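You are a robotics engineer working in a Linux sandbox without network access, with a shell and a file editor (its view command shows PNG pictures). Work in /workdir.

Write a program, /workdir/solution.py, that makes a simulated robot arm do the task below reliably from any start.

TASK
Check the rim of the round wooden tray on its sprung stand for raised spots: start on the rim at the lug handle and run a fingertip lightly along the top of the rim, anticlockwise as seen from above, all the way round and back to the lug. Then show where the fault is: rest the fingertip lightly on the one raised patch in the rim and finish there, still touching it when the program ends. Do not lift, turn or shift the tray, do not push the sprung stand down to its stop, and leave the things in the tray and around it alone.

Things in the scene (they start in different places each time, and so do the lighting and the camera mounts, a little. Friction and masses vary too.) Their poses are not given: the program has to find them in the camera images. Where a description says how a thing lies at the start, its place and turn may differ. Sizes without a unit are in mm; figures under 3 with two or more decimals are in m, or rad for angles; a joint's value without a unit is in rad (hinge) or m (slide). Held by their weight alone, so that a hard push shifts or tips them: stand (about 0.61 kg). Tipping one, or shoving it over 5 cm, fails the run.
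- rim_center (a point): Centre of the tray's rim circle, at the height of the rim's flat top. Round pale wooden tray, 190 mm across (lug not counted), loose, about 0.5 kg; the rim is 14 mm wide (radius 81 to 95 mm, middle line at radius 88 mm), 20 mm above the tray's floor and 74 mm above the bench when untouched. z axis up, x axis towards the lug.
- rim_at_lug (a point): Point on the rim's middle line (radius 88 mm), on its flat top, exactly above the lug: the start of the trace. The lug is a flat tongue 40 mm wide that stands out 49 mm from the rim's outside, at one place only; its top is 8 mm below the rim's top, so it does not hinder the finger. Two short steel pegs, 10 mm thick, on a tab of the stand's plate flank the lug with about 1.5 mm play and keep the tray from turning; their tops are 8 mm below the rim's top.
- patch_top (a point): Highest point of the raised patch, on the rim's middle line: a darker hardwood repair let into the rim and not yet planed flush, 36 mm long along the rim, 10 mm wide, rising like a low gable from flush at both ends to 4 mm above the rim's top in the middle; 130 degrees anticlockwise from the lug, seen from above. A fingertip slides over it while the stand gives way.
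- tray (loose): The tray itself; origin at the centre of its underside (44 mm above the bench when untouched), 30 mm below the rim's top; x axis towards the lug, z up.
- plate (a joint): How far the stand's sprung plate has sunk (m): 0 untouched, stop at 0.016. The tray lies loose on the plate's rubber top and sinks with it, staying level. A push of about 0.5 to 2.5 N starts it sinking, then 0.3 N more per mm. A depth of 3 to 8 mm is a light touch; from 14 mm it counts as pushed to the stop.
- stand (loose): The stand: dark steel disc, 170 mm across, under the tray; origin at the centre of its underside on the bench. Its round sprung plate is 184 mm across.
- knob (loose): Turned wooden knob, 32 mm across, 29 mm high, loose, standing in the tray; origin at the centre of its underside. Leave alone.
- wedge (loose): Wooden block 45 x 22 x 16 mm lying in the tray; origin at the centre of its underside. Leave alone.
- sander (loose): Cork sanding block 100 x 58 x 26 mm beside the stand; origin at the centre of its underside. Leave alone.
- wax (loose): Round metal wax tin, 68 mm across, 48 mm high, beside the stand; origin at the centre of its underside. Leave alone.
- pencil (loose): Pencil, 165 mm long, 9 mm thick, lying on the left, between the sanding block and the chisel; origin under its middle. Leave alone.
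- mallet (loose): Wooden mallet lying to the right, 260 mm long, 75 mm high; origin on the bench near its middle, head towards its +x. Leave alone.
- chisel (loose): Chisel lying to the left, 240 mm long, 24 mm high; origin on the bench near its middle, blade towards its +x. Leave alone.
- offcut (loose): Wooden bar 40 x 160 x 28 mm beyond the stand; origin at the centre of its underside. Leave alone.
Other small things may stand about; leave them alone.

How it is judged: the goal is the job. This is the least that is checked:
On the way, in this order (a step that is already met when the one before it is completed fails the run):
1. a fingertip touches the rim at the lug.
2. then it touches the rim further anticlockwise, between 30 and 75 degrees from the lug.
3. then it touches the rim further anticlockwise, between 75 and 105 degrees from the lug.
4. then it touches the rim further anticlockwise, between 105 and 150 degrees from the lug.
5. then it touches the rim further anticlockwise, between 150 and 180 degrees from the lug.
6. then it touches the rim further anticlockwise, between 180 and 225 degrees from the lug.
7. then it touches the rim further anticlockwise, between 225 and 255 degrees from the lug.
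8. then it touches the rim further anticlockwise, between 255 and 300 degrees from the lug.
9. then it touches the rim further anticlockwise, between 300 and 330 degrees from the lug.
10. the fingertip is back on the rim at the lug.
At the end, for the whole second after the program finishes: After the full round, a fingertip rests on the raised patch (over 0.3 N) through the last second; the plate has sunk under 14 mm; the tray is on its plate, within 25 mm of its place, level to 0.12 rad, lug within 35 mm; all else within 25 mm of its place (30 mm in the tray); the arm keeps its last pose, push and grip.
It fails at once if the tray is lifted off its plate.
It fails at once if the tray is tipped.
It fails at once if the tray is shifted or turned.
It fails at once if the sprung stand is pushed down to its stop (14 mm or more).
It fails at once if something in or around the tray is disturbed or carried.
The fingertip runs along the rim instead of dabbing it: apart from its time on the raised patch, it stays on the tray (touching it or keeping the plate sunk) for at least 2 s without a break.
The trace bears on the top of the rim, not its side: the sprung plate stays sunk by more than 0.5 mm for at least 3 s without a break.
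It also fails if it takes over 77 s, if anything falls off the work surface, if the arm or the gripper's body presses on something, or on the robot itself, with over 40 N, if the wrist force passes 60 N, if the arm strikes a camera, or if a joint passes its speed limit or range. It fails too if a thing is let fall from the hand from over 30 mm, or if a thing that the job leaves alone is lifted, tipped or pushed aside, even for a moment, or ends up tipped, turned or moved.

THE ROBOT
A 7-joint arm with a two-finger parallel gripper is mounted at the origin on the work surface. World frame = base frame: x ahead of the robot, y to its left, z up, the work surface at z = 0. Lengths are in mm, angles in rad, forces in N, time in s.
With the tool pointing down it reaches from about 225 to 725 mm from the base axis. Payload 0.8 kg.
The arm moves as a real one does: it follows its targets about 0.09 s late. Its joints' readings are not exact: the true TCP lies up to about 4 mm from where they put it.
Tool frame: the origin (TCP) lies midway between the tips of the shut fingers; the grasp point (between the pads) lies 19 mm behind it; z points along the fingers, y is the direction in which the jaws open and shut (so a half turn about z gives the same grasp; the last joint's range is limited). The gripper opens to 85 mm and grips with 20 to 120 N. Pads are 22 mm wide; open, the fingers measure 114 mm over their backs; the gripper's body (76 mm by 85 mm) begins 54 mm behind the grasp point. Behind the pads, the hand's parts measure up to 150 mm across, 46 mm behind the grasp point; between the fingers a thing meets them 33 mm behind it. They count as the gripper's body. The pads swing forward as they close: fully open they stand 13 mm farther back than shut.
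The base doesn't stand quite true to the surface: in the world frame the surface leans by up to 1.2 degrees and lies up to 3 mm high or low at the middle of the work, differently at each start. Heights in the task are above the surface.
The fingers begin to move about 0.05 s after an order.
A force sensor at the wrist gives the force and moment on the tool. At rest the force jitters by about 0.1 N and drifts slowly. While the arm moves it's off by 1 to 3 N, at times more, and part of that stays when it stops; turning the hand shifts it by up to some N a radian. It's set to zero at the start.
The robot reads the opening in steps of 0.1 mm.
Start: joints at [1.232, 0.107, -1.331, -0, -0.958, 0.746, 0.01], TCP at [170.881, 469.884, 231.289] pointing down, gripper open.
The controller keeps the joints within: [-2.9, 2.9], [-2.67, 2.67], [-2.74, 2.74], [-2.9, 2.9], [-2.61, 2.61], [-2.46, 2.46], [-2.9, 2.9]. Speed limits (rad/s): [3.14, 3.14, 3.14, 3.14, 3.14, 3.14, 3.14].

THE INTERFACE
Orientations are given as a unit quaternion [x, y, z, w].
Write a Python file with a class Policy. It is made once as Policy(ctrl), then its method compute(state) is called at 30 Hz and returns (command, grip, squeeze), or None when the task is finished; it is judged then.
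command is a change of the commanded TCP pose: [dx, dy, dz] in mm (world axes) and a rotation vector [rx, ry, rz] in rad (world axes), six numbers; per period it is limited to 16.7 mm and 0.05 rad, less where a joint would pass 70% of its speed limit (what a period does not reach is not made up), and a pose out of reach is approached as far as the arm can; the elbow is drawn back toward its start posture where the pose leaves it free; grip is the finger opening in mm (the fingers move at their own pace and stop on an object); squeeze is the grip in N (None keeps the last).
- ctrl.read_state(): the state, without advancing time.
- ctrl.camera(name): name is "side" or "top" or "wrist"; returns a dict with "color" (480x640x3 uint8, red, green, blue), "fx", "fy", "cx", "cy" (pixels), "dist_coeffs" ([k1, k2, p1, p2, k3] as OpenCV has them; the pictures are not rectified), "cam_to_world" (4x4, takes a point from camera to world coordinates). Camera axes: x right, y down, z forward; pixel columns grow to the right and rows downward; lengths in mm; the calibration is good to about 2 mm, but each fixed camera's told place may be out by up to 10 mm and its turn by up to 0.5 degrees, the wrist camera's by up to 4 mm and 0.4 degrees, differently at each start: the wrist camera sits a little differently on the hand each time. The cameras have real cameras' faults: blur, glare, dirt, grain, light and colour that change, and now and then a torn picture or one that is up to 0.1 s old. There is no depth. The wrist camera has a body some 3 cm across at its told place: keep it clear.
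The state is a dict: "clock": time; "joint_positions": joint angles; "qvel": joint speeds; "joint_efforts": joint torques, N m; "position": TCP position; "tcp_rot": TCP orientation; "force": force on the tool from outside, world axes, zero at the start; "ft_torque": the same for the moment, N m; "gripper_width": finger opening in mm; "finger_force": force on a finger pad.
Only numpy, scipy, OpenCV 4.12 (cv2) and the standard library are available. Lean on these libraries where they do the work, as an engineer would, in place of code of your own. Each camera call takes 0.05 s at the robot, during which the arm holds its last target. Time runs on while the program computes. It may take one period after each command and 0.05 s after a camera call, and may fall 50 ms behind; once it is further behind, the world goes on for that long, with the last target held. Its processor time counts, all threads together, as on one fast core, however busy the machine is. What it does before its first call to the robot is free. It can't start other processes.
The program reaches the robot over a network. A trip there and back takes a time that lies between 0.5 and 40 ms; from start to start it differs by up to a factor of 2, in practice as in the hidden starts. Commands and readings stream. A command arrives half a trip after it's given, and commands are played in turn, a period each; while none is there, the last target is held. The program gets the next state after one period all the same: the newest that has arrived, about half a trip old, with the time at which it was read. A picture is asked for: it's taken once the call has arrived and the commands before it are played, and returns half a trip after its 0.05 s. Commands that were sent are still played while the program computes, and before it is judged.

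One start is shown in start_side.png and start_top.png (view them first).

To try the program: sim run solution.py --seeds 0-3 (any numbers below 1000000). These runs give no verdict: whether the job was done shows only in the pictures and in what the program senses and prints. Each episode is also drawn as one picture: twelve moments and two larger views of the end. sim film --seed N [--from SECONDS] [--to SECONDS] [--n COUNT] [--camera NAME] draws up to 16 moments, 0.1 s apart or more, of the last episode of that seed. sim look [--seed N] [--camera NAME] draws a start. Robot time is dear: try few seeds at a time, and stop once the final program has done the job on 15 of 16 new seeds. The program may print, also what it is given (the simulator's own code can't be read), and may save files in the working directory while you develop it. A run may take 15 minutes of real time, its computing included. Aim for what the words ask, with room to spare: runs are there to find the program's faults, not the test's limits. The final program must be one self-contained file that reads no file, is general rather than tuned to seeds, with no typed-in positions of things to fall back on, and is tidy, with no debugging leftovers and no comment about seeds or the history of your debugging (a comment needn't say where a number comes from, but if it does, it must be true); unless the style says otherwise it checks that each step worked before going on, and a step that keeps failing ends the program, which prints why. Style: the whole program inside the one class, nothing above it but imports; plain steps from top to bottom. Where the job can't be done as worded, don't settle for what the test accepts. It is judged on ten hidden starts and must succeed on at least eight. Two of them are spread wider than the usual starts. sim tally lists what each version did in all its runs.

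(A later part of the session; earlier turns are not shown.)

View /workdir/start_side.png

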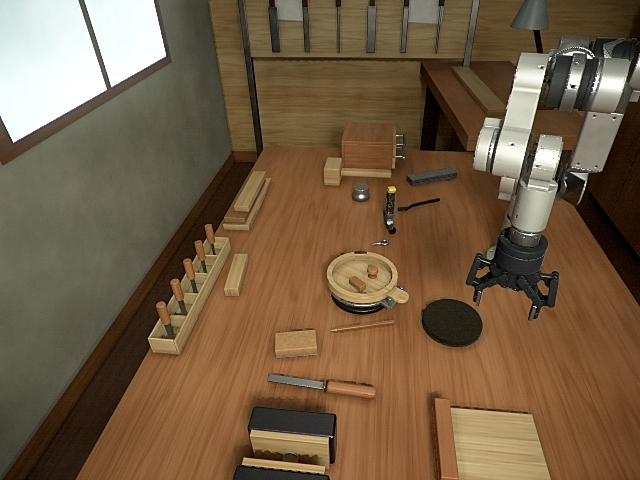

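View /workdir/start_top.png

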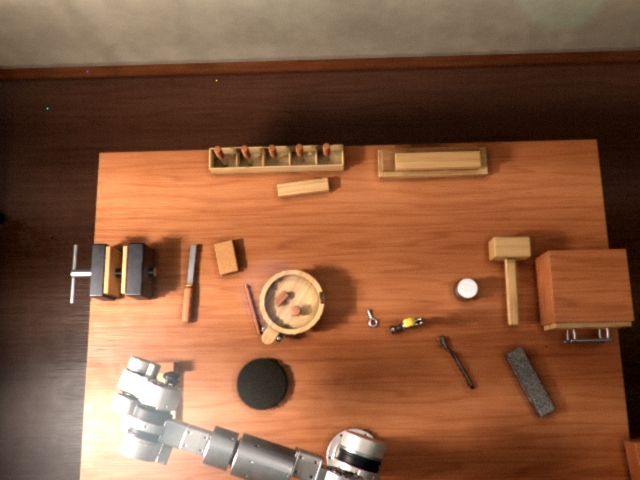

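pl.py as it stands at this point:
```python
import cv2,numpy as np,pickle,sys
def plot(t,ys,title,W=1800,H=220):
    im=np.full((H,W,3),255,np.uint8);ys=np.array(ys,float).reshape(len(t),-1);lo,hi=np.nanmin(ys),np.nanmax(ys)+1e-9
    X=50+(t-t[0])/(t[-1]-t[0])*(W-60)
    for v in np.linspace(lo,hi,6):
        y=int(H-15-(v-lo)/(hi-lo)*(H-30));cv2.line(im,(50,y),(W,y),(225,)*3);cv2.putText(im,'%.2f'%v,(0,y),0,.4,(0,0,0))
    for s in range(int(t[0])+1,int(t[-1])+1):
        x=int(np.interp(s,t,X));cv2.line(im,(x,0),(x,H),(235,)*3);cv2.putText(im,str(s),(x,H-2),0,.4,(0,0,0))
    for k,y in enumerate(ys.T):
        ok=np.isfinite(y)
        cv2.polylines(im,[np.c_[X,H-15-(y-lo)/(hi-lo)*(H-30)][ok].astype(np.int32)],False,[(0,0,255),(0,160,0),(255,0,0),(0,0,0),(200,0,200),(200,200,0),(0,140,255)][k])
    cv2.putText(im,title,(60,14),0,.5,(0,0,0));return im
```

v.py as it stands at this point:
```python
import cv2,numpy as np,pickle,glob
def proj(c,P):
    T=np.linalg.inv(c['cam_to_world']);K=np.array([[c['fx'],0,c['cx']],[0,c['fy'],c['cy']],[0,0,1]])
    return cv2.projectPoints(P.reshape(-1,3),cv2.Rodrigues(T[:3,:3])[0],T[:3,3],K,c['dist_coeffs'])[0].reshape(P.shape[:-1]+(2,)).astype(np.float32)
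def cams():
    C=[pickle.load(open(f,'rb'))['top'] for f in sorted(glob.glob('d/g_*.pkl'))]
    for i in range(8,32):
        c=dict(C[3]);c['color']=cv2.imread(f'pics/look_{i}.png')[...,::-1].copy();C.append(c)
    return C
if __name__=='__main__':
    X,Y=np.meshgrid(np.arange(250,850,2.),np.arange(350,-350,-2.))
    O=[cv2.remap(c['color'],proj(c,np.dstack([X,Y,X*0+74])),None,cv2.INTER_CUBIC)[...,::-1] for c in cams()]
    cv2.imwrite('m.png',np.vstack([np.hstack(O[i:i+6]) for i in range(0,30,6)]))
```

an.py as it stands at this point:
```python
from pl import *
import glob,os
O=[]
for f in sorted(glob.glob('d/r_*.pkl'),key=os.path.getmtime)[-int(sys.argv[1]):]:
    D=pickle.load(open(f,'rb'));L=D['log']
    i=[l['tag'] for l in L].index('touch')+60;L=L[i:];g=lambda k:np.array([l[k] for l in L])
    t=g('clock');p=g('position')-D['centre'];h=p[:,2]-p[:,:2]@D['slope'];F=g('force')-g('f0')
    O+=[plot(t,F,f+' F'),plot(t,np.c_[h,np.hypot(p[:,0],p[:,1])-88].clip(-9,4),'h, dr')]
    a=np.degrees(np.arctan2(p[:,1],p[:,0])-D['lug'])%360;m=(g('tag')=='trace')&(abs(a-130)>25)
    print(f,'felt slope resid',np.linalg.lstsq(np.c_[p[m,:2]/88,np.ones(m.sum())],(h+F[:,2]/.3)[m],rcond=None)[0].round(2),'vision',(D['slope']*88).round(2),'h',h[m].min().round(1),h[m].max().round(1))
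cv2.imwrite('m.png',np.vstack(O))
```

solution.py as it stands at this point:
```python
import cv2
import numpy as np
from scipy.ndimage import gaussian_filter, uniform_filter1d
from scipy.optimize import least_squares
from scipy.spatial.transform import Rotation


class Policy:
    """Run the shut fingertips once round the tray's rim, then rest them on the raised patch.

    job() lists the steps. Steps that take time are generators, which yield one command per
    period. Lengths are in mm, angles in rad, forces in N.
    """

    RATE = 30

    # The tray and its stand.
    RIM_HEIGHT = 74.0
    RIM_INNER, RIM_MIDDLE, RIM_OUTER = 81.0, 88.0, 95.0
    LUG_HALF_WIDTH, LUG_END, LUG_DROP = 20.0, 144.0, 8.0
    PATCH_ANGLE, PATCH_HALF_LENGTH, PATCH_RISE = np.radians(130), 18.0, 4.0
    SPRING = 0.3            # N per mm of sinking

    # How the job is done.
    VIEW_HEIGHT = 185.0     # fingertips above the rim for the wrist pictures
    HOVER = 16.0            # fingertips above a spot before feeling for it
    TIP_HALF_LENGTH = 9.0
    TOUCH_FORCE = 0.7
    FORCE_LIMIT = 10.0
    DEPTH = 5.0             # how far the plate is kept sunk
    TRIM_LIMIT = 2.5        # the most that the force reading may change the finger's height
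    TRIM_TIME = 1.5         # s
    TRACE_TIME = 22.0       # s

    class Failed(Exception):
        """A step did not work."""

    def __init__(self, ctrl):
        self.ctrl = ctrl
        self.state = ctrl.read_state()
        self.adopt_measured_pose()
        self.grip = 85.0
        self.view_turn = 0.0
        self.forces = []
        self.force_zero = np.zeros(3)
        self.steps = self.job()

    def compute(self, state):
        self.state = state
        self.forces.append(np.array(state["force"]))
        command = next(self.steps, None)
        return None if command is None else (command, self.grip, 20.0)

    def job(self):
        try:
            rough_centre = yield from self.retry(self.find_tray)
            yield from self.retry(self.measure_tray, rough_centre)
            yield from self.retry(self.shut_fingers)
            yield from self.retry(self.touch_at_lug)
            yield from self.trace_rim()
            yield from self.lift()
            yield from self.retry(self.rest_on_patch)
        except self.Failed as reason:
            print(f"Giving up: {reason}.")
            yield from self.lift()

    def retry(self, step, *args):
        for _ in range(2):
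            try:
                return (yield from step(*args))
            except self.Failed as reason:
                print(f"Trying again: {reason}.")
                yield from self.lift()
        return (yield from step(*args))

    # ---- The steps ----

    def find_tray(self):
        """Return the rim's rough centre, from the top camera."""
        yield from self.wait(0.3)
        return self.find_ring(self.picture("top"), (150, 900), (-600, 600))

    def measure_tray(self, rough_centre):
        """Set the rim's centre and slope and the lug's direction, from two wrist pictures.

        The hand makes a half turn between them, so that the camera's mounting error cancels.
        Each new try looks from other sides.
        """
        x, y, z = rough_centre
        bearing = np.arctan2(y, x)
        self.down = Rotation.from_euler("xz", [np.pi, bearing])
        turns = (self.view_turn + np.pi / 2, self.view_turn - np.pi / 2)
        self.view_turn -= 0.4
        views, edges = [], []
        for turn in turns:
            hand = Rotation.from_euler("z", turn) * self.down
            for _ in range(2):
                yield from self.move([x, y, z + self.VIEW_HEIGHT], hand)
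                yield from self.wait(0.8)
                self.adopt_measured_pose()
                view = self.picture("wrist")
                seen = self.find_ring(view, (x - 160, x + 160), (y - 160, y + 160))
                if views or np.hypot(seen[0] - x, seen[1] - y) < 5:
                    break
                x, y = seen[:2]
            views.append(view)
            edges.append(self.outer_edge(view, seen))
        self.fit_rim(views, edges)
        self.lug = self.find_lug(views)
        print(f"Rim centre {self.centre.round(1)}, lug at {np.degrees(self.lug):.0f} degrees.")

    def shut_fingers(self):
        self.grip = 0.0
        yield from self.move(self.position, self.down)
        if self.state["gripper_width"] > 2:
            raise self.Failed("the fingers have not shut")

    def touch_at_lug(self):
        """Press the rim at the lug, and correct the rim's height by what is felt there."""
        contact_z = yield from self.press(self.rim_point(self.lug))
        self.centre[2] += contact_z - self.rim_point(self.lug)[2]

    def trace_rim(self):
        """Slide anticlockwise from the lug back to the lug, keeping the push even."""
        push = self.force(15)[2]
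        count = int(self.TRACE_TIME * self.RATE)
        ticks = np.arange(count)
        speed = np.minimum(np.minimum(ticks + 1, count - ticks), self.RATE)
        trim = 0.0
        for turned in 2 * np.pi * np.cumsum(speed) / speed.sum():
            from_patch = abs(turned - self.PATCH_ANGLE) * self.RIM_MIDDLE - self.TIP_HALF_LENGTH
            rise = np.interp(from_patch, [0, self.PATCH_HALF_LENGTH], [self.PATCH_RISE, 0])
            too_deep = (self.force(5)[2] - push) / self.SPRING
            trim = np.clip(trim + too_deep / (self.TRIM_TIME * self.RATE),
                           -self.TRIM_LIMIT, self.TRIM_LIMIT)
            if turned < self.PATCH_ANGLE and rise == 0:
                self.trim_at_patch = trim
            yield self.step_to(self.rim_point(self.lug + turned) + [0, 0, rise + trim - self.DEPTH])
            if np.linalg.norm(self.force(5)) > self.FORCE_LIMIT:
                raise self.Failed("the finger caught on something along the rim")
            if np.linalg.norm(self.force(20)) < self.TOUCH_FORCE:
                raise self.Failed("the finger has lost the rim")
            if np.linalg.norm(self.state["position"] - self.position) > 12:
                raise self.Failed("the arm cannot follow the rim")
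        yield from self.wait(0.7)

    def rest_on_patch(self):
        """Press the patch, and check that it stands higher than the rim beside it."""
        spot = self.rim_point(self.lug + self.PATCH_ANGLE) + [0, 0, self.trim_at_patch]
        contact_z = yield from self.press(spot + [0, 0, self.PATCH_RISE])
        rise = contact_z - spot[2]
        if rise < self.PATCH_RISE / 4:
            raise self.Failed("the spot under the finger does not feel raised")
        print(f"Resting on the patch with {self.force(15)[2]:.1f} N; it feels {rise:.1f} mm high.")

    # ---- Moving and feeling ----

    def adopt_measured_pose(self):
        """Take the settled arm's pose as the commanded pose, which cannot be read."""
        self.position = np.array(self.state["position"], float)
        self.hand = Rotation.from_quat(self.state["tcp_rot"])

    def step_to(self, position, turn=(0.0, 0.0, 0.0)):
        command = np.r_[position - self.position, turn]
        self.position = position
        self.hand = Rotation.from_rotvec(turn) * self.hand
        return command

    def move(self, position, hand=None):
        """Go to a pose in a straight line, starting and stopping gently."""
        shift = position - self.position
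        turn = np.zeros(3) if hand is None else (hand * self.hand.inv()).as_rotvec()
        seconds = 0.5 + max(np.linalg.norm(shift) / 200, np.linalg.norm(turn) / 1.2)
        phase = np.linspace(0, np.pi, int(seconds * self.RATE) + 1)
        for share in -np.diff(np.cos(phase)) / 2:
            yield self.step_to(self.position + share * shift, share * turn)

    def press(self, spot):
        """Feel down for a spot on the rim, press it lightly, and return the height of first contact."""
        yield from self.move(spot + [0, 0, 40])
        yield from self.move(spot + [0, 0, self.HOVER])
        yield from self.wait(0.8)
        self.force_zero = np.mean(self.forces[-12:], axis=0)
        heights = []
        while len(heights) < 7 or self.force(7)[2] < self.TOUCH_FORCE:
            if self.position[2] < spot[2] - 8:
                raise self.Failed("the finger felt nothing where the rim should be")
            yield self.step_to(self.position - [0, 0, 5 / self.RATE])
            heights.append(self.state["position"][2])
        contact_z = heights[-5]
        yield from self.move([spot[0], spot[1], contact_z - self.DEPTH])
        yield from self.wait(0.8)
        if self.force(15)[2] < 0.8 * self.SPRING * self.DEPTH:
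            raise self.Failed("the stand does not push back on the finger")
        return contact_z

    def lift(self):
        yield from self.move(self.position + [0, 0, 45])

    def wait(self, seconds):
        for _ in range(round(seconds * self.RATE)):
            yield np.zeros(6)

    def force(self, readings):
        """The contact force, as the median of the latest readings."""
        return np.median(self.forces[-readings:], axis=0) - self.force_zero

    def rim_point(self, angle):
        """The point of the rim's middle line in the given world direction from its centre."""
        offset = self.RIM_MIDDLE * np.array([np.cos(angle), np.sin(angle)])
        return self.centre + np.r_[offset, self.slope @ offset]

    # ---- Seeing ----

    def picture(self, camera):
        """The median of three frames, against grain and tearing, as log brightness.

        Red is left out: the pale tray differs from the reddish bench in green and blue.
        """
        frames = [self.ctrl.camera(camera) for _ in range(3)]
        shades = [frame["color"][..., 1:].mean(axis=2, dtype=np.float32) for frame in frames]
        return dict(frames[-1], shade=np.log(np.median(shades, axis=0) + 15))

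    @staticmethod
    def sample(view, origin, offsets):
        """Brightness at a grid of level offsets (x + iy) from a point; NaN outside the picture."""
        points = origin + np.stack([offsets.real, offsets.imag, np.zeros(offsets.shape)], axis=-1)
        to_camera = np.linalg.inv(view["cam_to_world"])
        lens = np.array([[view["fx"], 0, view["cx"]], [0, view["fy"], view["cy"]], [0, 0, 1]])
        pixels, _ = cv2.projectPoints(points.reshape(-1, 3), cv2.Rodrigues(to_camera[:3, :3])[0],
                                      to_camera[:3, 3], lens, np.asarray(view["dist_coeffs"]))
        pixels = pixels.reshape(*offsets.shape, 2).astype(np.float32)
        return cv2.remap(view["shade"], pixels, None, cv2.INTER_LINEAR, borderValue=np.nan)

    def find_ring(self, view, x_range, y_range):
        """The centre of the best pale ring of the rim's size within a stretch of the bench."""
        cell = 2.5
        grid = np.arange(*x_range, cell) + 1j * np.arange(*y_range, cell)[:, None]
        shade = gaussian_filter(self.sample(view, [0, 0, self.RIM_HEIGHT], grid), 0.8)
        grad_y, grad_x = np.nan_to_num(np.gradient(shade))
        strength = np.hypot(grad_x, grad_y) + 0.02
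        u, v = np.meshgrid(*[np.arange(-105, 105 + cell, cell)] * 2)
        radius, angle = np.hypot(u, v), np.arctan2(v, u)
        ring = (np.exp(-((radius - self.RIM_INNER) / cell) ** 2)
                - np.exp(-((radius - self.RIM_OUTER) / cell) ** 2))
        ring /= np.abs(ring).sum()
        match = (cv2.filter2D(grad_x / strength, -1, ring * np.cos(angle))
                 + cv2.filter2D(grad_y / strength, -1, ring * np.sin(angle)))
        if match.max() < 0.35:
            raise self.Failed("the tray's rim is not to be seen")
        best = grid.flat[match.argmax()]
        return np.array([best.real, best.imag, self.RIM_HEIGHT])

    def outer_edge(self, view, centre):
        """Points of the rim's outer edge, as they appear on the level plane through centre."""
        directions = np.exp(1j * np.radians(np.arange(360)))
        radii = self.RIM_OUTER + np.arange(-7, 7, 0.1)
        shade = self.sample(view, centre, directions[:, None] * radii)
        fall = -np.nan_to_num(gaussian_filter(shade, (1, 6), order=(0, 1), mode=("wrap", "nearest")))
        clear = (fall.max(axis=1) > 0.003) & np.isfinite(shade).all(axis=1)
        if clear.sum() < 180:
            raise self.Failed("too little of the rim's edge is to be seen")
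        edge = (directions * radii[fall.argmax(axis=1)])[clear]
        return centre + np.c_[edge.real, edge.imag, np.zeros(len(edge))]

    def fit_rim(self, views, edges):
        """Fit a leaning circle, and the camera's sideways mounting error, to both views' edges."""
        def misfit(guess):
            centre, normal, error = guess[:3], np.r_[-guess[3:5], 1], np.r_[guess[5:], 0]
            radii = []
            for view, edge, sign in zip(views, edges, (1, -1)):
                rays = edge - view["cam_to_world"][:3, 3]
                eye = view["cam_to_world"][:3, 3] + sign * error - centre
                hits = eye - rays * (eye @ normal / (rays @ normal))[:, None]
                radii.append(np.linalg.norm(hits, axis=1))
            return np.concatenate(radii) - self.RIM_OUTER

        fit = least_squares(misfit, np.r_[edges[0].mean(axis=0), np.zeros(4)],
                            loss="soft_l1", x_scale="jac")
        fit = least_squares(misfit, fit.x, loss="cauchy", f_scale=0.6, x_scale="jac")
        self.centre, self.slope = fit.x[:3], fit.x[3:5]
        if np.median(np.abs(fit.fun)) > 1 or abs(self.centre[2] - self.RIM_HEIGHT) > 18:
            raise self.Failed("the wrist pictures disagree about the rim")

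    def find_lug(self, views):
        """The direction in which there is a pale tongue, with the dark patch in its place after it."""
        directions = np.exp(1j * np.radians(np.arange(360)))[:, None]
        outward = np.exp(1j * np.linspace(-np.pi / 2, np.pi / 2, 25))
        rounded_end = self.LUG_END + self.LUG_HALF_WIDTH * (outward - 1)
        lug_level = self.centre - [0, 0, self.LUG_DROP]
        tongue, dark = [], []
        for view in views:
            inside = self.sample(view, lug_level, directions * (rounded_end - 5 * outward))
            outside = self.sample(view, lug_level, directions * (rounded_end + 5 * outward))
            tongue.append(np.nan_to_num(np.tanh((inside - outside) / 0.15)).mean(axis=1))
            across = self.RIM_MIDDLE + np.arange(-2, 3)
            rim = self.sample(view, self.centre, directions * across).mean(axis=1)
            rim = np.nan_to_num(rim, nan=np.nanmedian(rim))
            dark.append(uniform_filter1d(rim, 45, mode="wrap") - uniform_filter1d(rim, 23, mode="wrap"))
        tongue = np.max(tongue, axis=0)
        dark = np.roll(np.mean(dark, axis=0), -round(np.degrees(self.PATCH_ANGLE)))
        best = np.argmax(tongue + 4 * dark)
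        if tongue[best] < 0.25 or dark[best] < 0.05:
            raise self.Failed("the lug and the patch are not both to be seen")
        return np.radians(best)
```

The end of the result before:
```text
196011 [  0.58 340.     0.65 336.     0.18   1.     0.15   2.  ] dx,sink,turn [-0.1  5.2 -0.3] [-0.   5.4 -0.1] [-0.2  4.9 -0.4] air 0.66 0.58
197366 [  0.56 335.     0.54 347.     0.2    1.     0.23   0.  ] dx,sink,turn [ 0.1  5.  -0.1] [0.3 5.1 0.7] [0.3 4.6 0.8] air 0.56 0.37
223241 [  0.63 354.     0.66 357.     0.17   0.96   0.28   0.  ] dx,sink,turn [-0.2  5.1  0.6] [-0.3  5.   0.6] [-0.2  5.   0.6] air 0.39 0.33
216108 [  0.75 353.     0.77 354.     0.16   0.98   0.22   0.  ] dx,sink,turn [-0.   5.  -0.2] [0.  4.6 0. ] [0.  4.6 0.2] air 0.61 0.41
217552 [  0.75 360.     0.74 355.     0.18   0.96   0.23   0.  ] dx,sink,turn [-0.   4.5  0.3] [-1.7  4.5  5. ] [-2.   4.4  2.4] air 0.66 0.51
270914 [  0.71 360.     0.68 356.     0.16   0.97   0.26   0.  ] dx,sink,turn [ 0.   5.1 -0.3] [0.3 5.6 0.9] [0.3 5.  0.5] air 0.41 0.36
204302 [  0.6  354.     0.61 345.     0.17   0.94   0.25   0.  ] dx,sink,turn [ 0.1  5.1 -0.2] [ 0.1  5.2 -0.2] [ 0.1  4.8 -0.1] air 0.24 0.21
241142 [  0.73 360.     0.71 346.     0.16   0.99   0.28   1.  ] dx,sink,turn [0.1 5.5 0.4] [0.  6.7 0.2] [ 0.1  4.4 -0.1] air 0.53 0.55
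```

```bash
cd /workdir; python3 - <<'E'
from pl import *
from v import proj
D=pickle.load(open('d/r_217552.pkl','rb'));C=D['c0'];row=[]
for x in D['extra'][1:4]:
    im=np.median([c['color'] for c in x['side']],0).astype(np.uint8)[...,::-1];u=proj(x['side'][0],C[None])[0].astype(int)
    row.append(cv2.resize(im[u[1]-35:u[1]+40,u[0]-55:u[0]+45],(640,480),interpolation=cv2.INTER_CUBIC))
row[2]=cv2.absdiff(row[0],row[1])*2
w=[D['extra'][k]['wrist'][0]['color'][...,::-1] for k in (1,2)];w=[cv2.convertScaleAbs(a,alpha=1.8) for a in w];w.append(cv2.absdiff(*w)*2)
L=[l for l in D['log'] if 26<l['clock']<31];g=lambda k:np.array([l[k] for l in L])
cv2.imwrite('m.png',np.vstack([np.hstack(row),np.hstack(w),plot(g('clock'),g('force')-g('f0'),'F',1920,300)]))
E
```

View /workdir/m.png

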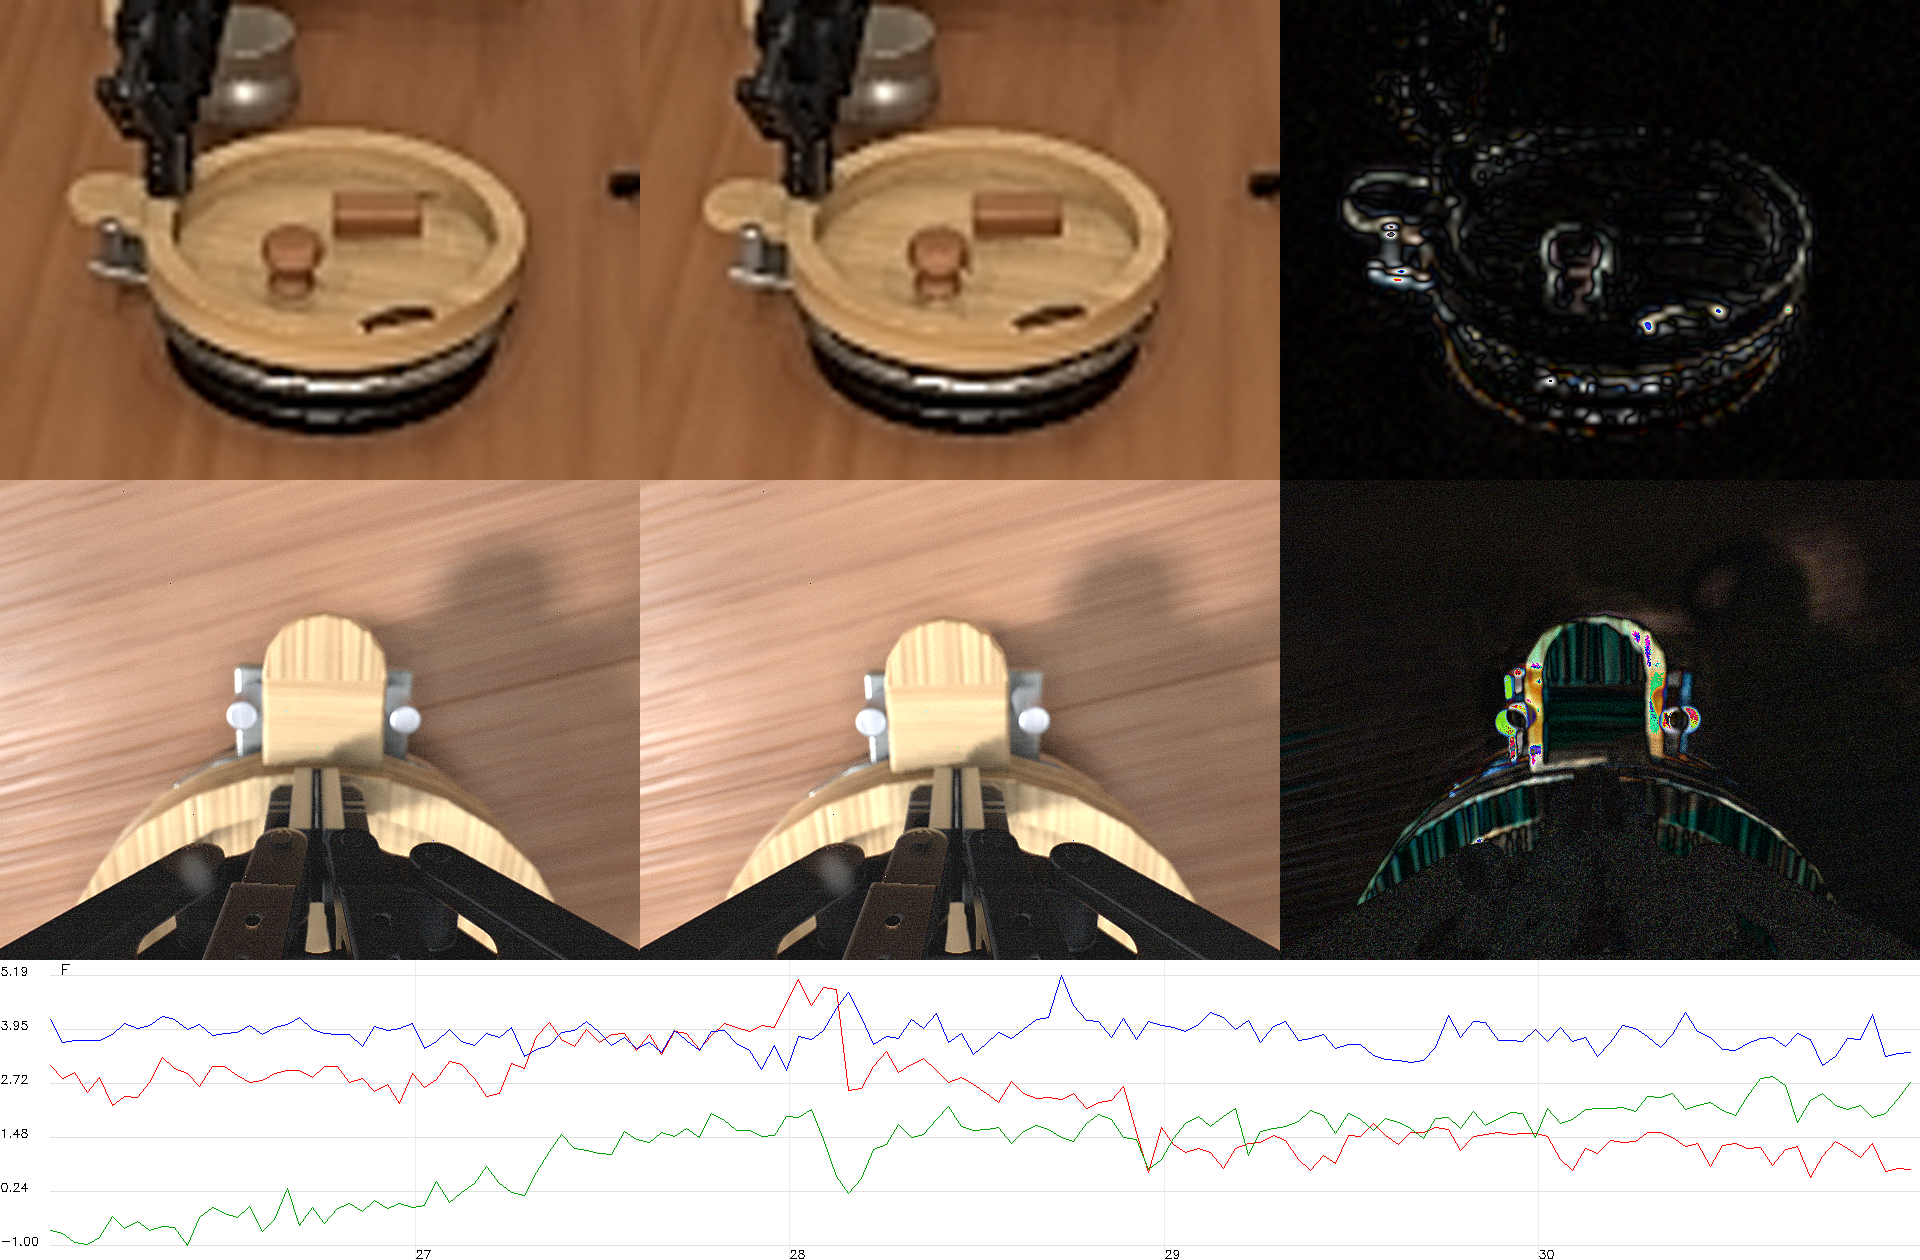

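```bash
cd /workdir; python3 - <<'E'
s=open('solution.py').read()
def r(a,b):
    global s
    assert s.count(a)==1,a
    s=s.replace(a,b)
r('''    TIP_HALF_LENGTH = 9.0
    TOUCH_FORCE = 0.7
    FORCE_LIMIT = 10.0
    DEPTH = 5.0 ''','''    TIP_REACH = 13.0        # half the fingertips' length, and a little to ease them onto the patch
    LOST_FORCE, TOUCH_FORCE, FORCE_LIMIT = 0.6, 1.2, 10.0
    DEPTH = 4.5 ''')
r("TRIM_LIMIT = 2.5","TRIM_LIMIT = 1.5")
r("self.TIP_HALF_LENGTH","self.TIP_REACH")
r("np.linalg.norm(self.force(20)) < self.TOUCH_FORCE","np.linalg.norm(self.force(20)) < self.LOST_FORCE")
r('''        bearing = np.arctan2(y, x)
        self.down = Rotation.from_euler("xz", [np.pi, bearing])
''','''        self.bearing = np.arctan2(y, x)
''')
r('''            hand = Rotation.from_euler("z", turn) * self.down
''','')
r("self.VIEW_HEIGHT], hand)","self.VIEW_HEIGHT], self.pointing_down(turn))")
r('''    def shut_fingers(self):
        self.grip = 0.0
        yield from self.move(self.position, self.down)
''','''    def shut_fingers(self):
        """Shut the fingers with their seam along the patch, so that it cannot catch on its ridge."""
        self.grip = 0.0
        turn = (self.lug + self.PATCH_ANGLE - self.bearing) % np.pi - np.pi / 2
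        yield from self.move(self.rim_point(self.lug) + [0, 0, 60], self.pointing_down(turn))
        yield from self.wait(0.5)
''')
r('''    def step_to(''','''    def pointing_down(self, turn):
        """The hand upright, turned from the direction in which the arm reaches for the tray."""
        return Rotation.from_euler("xz", [np.pi, self.bearing + turn])

    def step_to(''')
r('''            too_deep = (self.force(5)[2] - push) / self.SPRING
            trim = np.clip(trim + too_deep / (self.TRIM_TIME * self.RATE),
                           -self.TRIM_LIMIT, self.TRIM_LIMIT)
            if turned < self.PATCH_ANGLE and rise == 0:
                self.trim_at_patch = trim
''','''            if rise > 0:
                self.trim_at_patch = trim
            else:
                too_deep = (self.force(5)[2] - push) / self.SPRING
                trim = np.clip(trim + too_deep / (self.TRIM_TIME * self.RATE),
                               -self.TRIM_LIMIT, self.TRIM_LIMIT)
''')
r("contact_z = heights[-5]","contact_z = self.contact_height(np.array(heights))")
r("spot[2] - 8:","spot[2] - 9:")
r("0.8 * self.SPRING * self.DEPTH","self.LOST_FORCE")
r('''    def lift(self):''','''    def contact_height(self, heights):
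        """The height at which a preloaded spring best explains the forces of the last descent."""
        pushes = np.array(self.forces[-len(heights):])[:, 2]

        def misfit(first):
            free = pushes[:first][-30:].mean()
            spring = self.SPRING * (heights[first] - heights[first:])
            preload = np.clip(np.mean(pushes[first:] - spring) - free, 0.5, 2.5)
            model = free + np.r_[np.zeros(first), preload + spring]
            return np.sum((pushes - model)[-50:] ** 2)

        return heights[min(range(max(1, len(heights) - 25), len(heights)), key=misfit)]

    def lift(self):''')
# the half turn must pass through the middle of the last joint's range
r('''        turn = np.zeros(3) if hand is None else (hand * self.hand.inv()).as_rotvec()
''','''        turn = np.zeros(3) if hand is None else (hand * self.hand.inv()).as_rotvec()
''')
r('''        turns = (self.view_turn + np.pi / 2, self.view_turn - np.pi / 2)
''','''        # Just short of a half turn, so that the shorter way round is the one the wrist can go.
        turns = self.view_turn + np.radians([89, -89])
''')
open('solution.py','w').write(s)
E
cat solution.py wrap.txt > dev.py; (sim run dev.py --seeds 20-21;sim run dev.py --seeds 25) | grep -v drawn; python3 an.py 3; python3 an3.py 3
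```

View /workdir/m.png

```text
seed 20: ran (52.96 s, 0.12 s of it while the program computed)
  peaks (forces smoothed over 0.04 s; joint_speed as a share of its limit): {'wrist_N': 5.82, 'joint_speed': 0.48}
  printed:
    slope*88 [ 0.79 -1.49]
    Rim centre [ 481.  -111.6   72.4], lug at 345 degrees.
    touch err 2.21 F [-1.04  0.2   3.65] zero [ 3.29 -0.27  0.22]
    end F [-0.58 -2.69  3.69]
    touch err -0.25 F [-0.65 -0.16  3.64] zero [ 3.06 -0.28  0.26]
    Resting on the patch with 3.6 N; it feels 3.7 mm high.
    id 217552
seed 21: ran (53.33 s, 0.11 s of it while the program computed)
  peaks (forces smoothed over 0.04 s; joint_speed as a share of its limit): {'wrist_N': 5.14, 'joint_speed': 0.5}
  printed:
    slope*88 [-2.15 -1.16]
    Rim centre [591.4 144.8  70. ], lug at 233 degrees.
    touch err 2.58 F [-1.17 -0.33  3.56] zero [-0.02  0.52  0.24]
    end F [-2.16  1.27  3.59]
    touch err -1.9 F [-1.23 -0.01  3.71] zero [-0.3   0.48  0.13]
    Resting on the patch with 3.7 N; it feels 2.1 mm high.
    id 270914
2 run
seed 25: ran (52.13 s)
  peaks (forces smoothed over 0.04 s; joint_speed as a share of its limit): {'wrist_N': 3.83, 'joint_speed': 0.48}
  printed:
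    slope*88 [-2.22 -0.49]
    Rim centre [ 608.9 -184.7   70.6], lug at 296 degrees.
    touch err 3.75 F [-0.85  0.21  2.82] zero [-0.1   0.73  0.42]
    end F [-1.89 -0.68  2.67]
    touch err 1.03 F [-0.91  0.06  2.72] zero [-0.19  0.94  0.21]
    Resting on the patch with 2.7 N; it feels 5.0 mm high.
    id 241142
1 run
d/r_217552.pkl felt slope resid [0.31 0.54 7.3 ] vision [ 0.79 -1.49] h -5.7 -4.1
d/r_270914.pkl felt slope resid [0.52 0.24 7.75] vision [-2.15 -1.16] h -5.5 -3.1
d/r_241142.pkl felt slope resid [ 0.55 -0.06  3.11] vision [-2.22 -0.49] h -6.4 -4.7
217552 [  0.75 359.     0.74 353.     0.16   0.95   0.24   0.  ] dx,sink,turn [ 0.   4.2 -0.1] [-1.1  4.2  3.3] [-1.   3.3  4.1] air 0.49 0.43
270914 [  0.71 359.     0.67 350.     0.17   0.98   0.26   0.  ] dx,sink,turn [-0.1  4.   0.1] [ 3.6 10.1 11.5] [ 3.2  9.1 10.8] air 0.36 0.31
241142 [  0.74 360.     0.71 343.     0.16   0.99   0.28   0.  ] dx,sink,turn [0.  4.7 0.2] [0.  6.1 0.4] [0.2 4.  0.2] air 0.34 0.41
```

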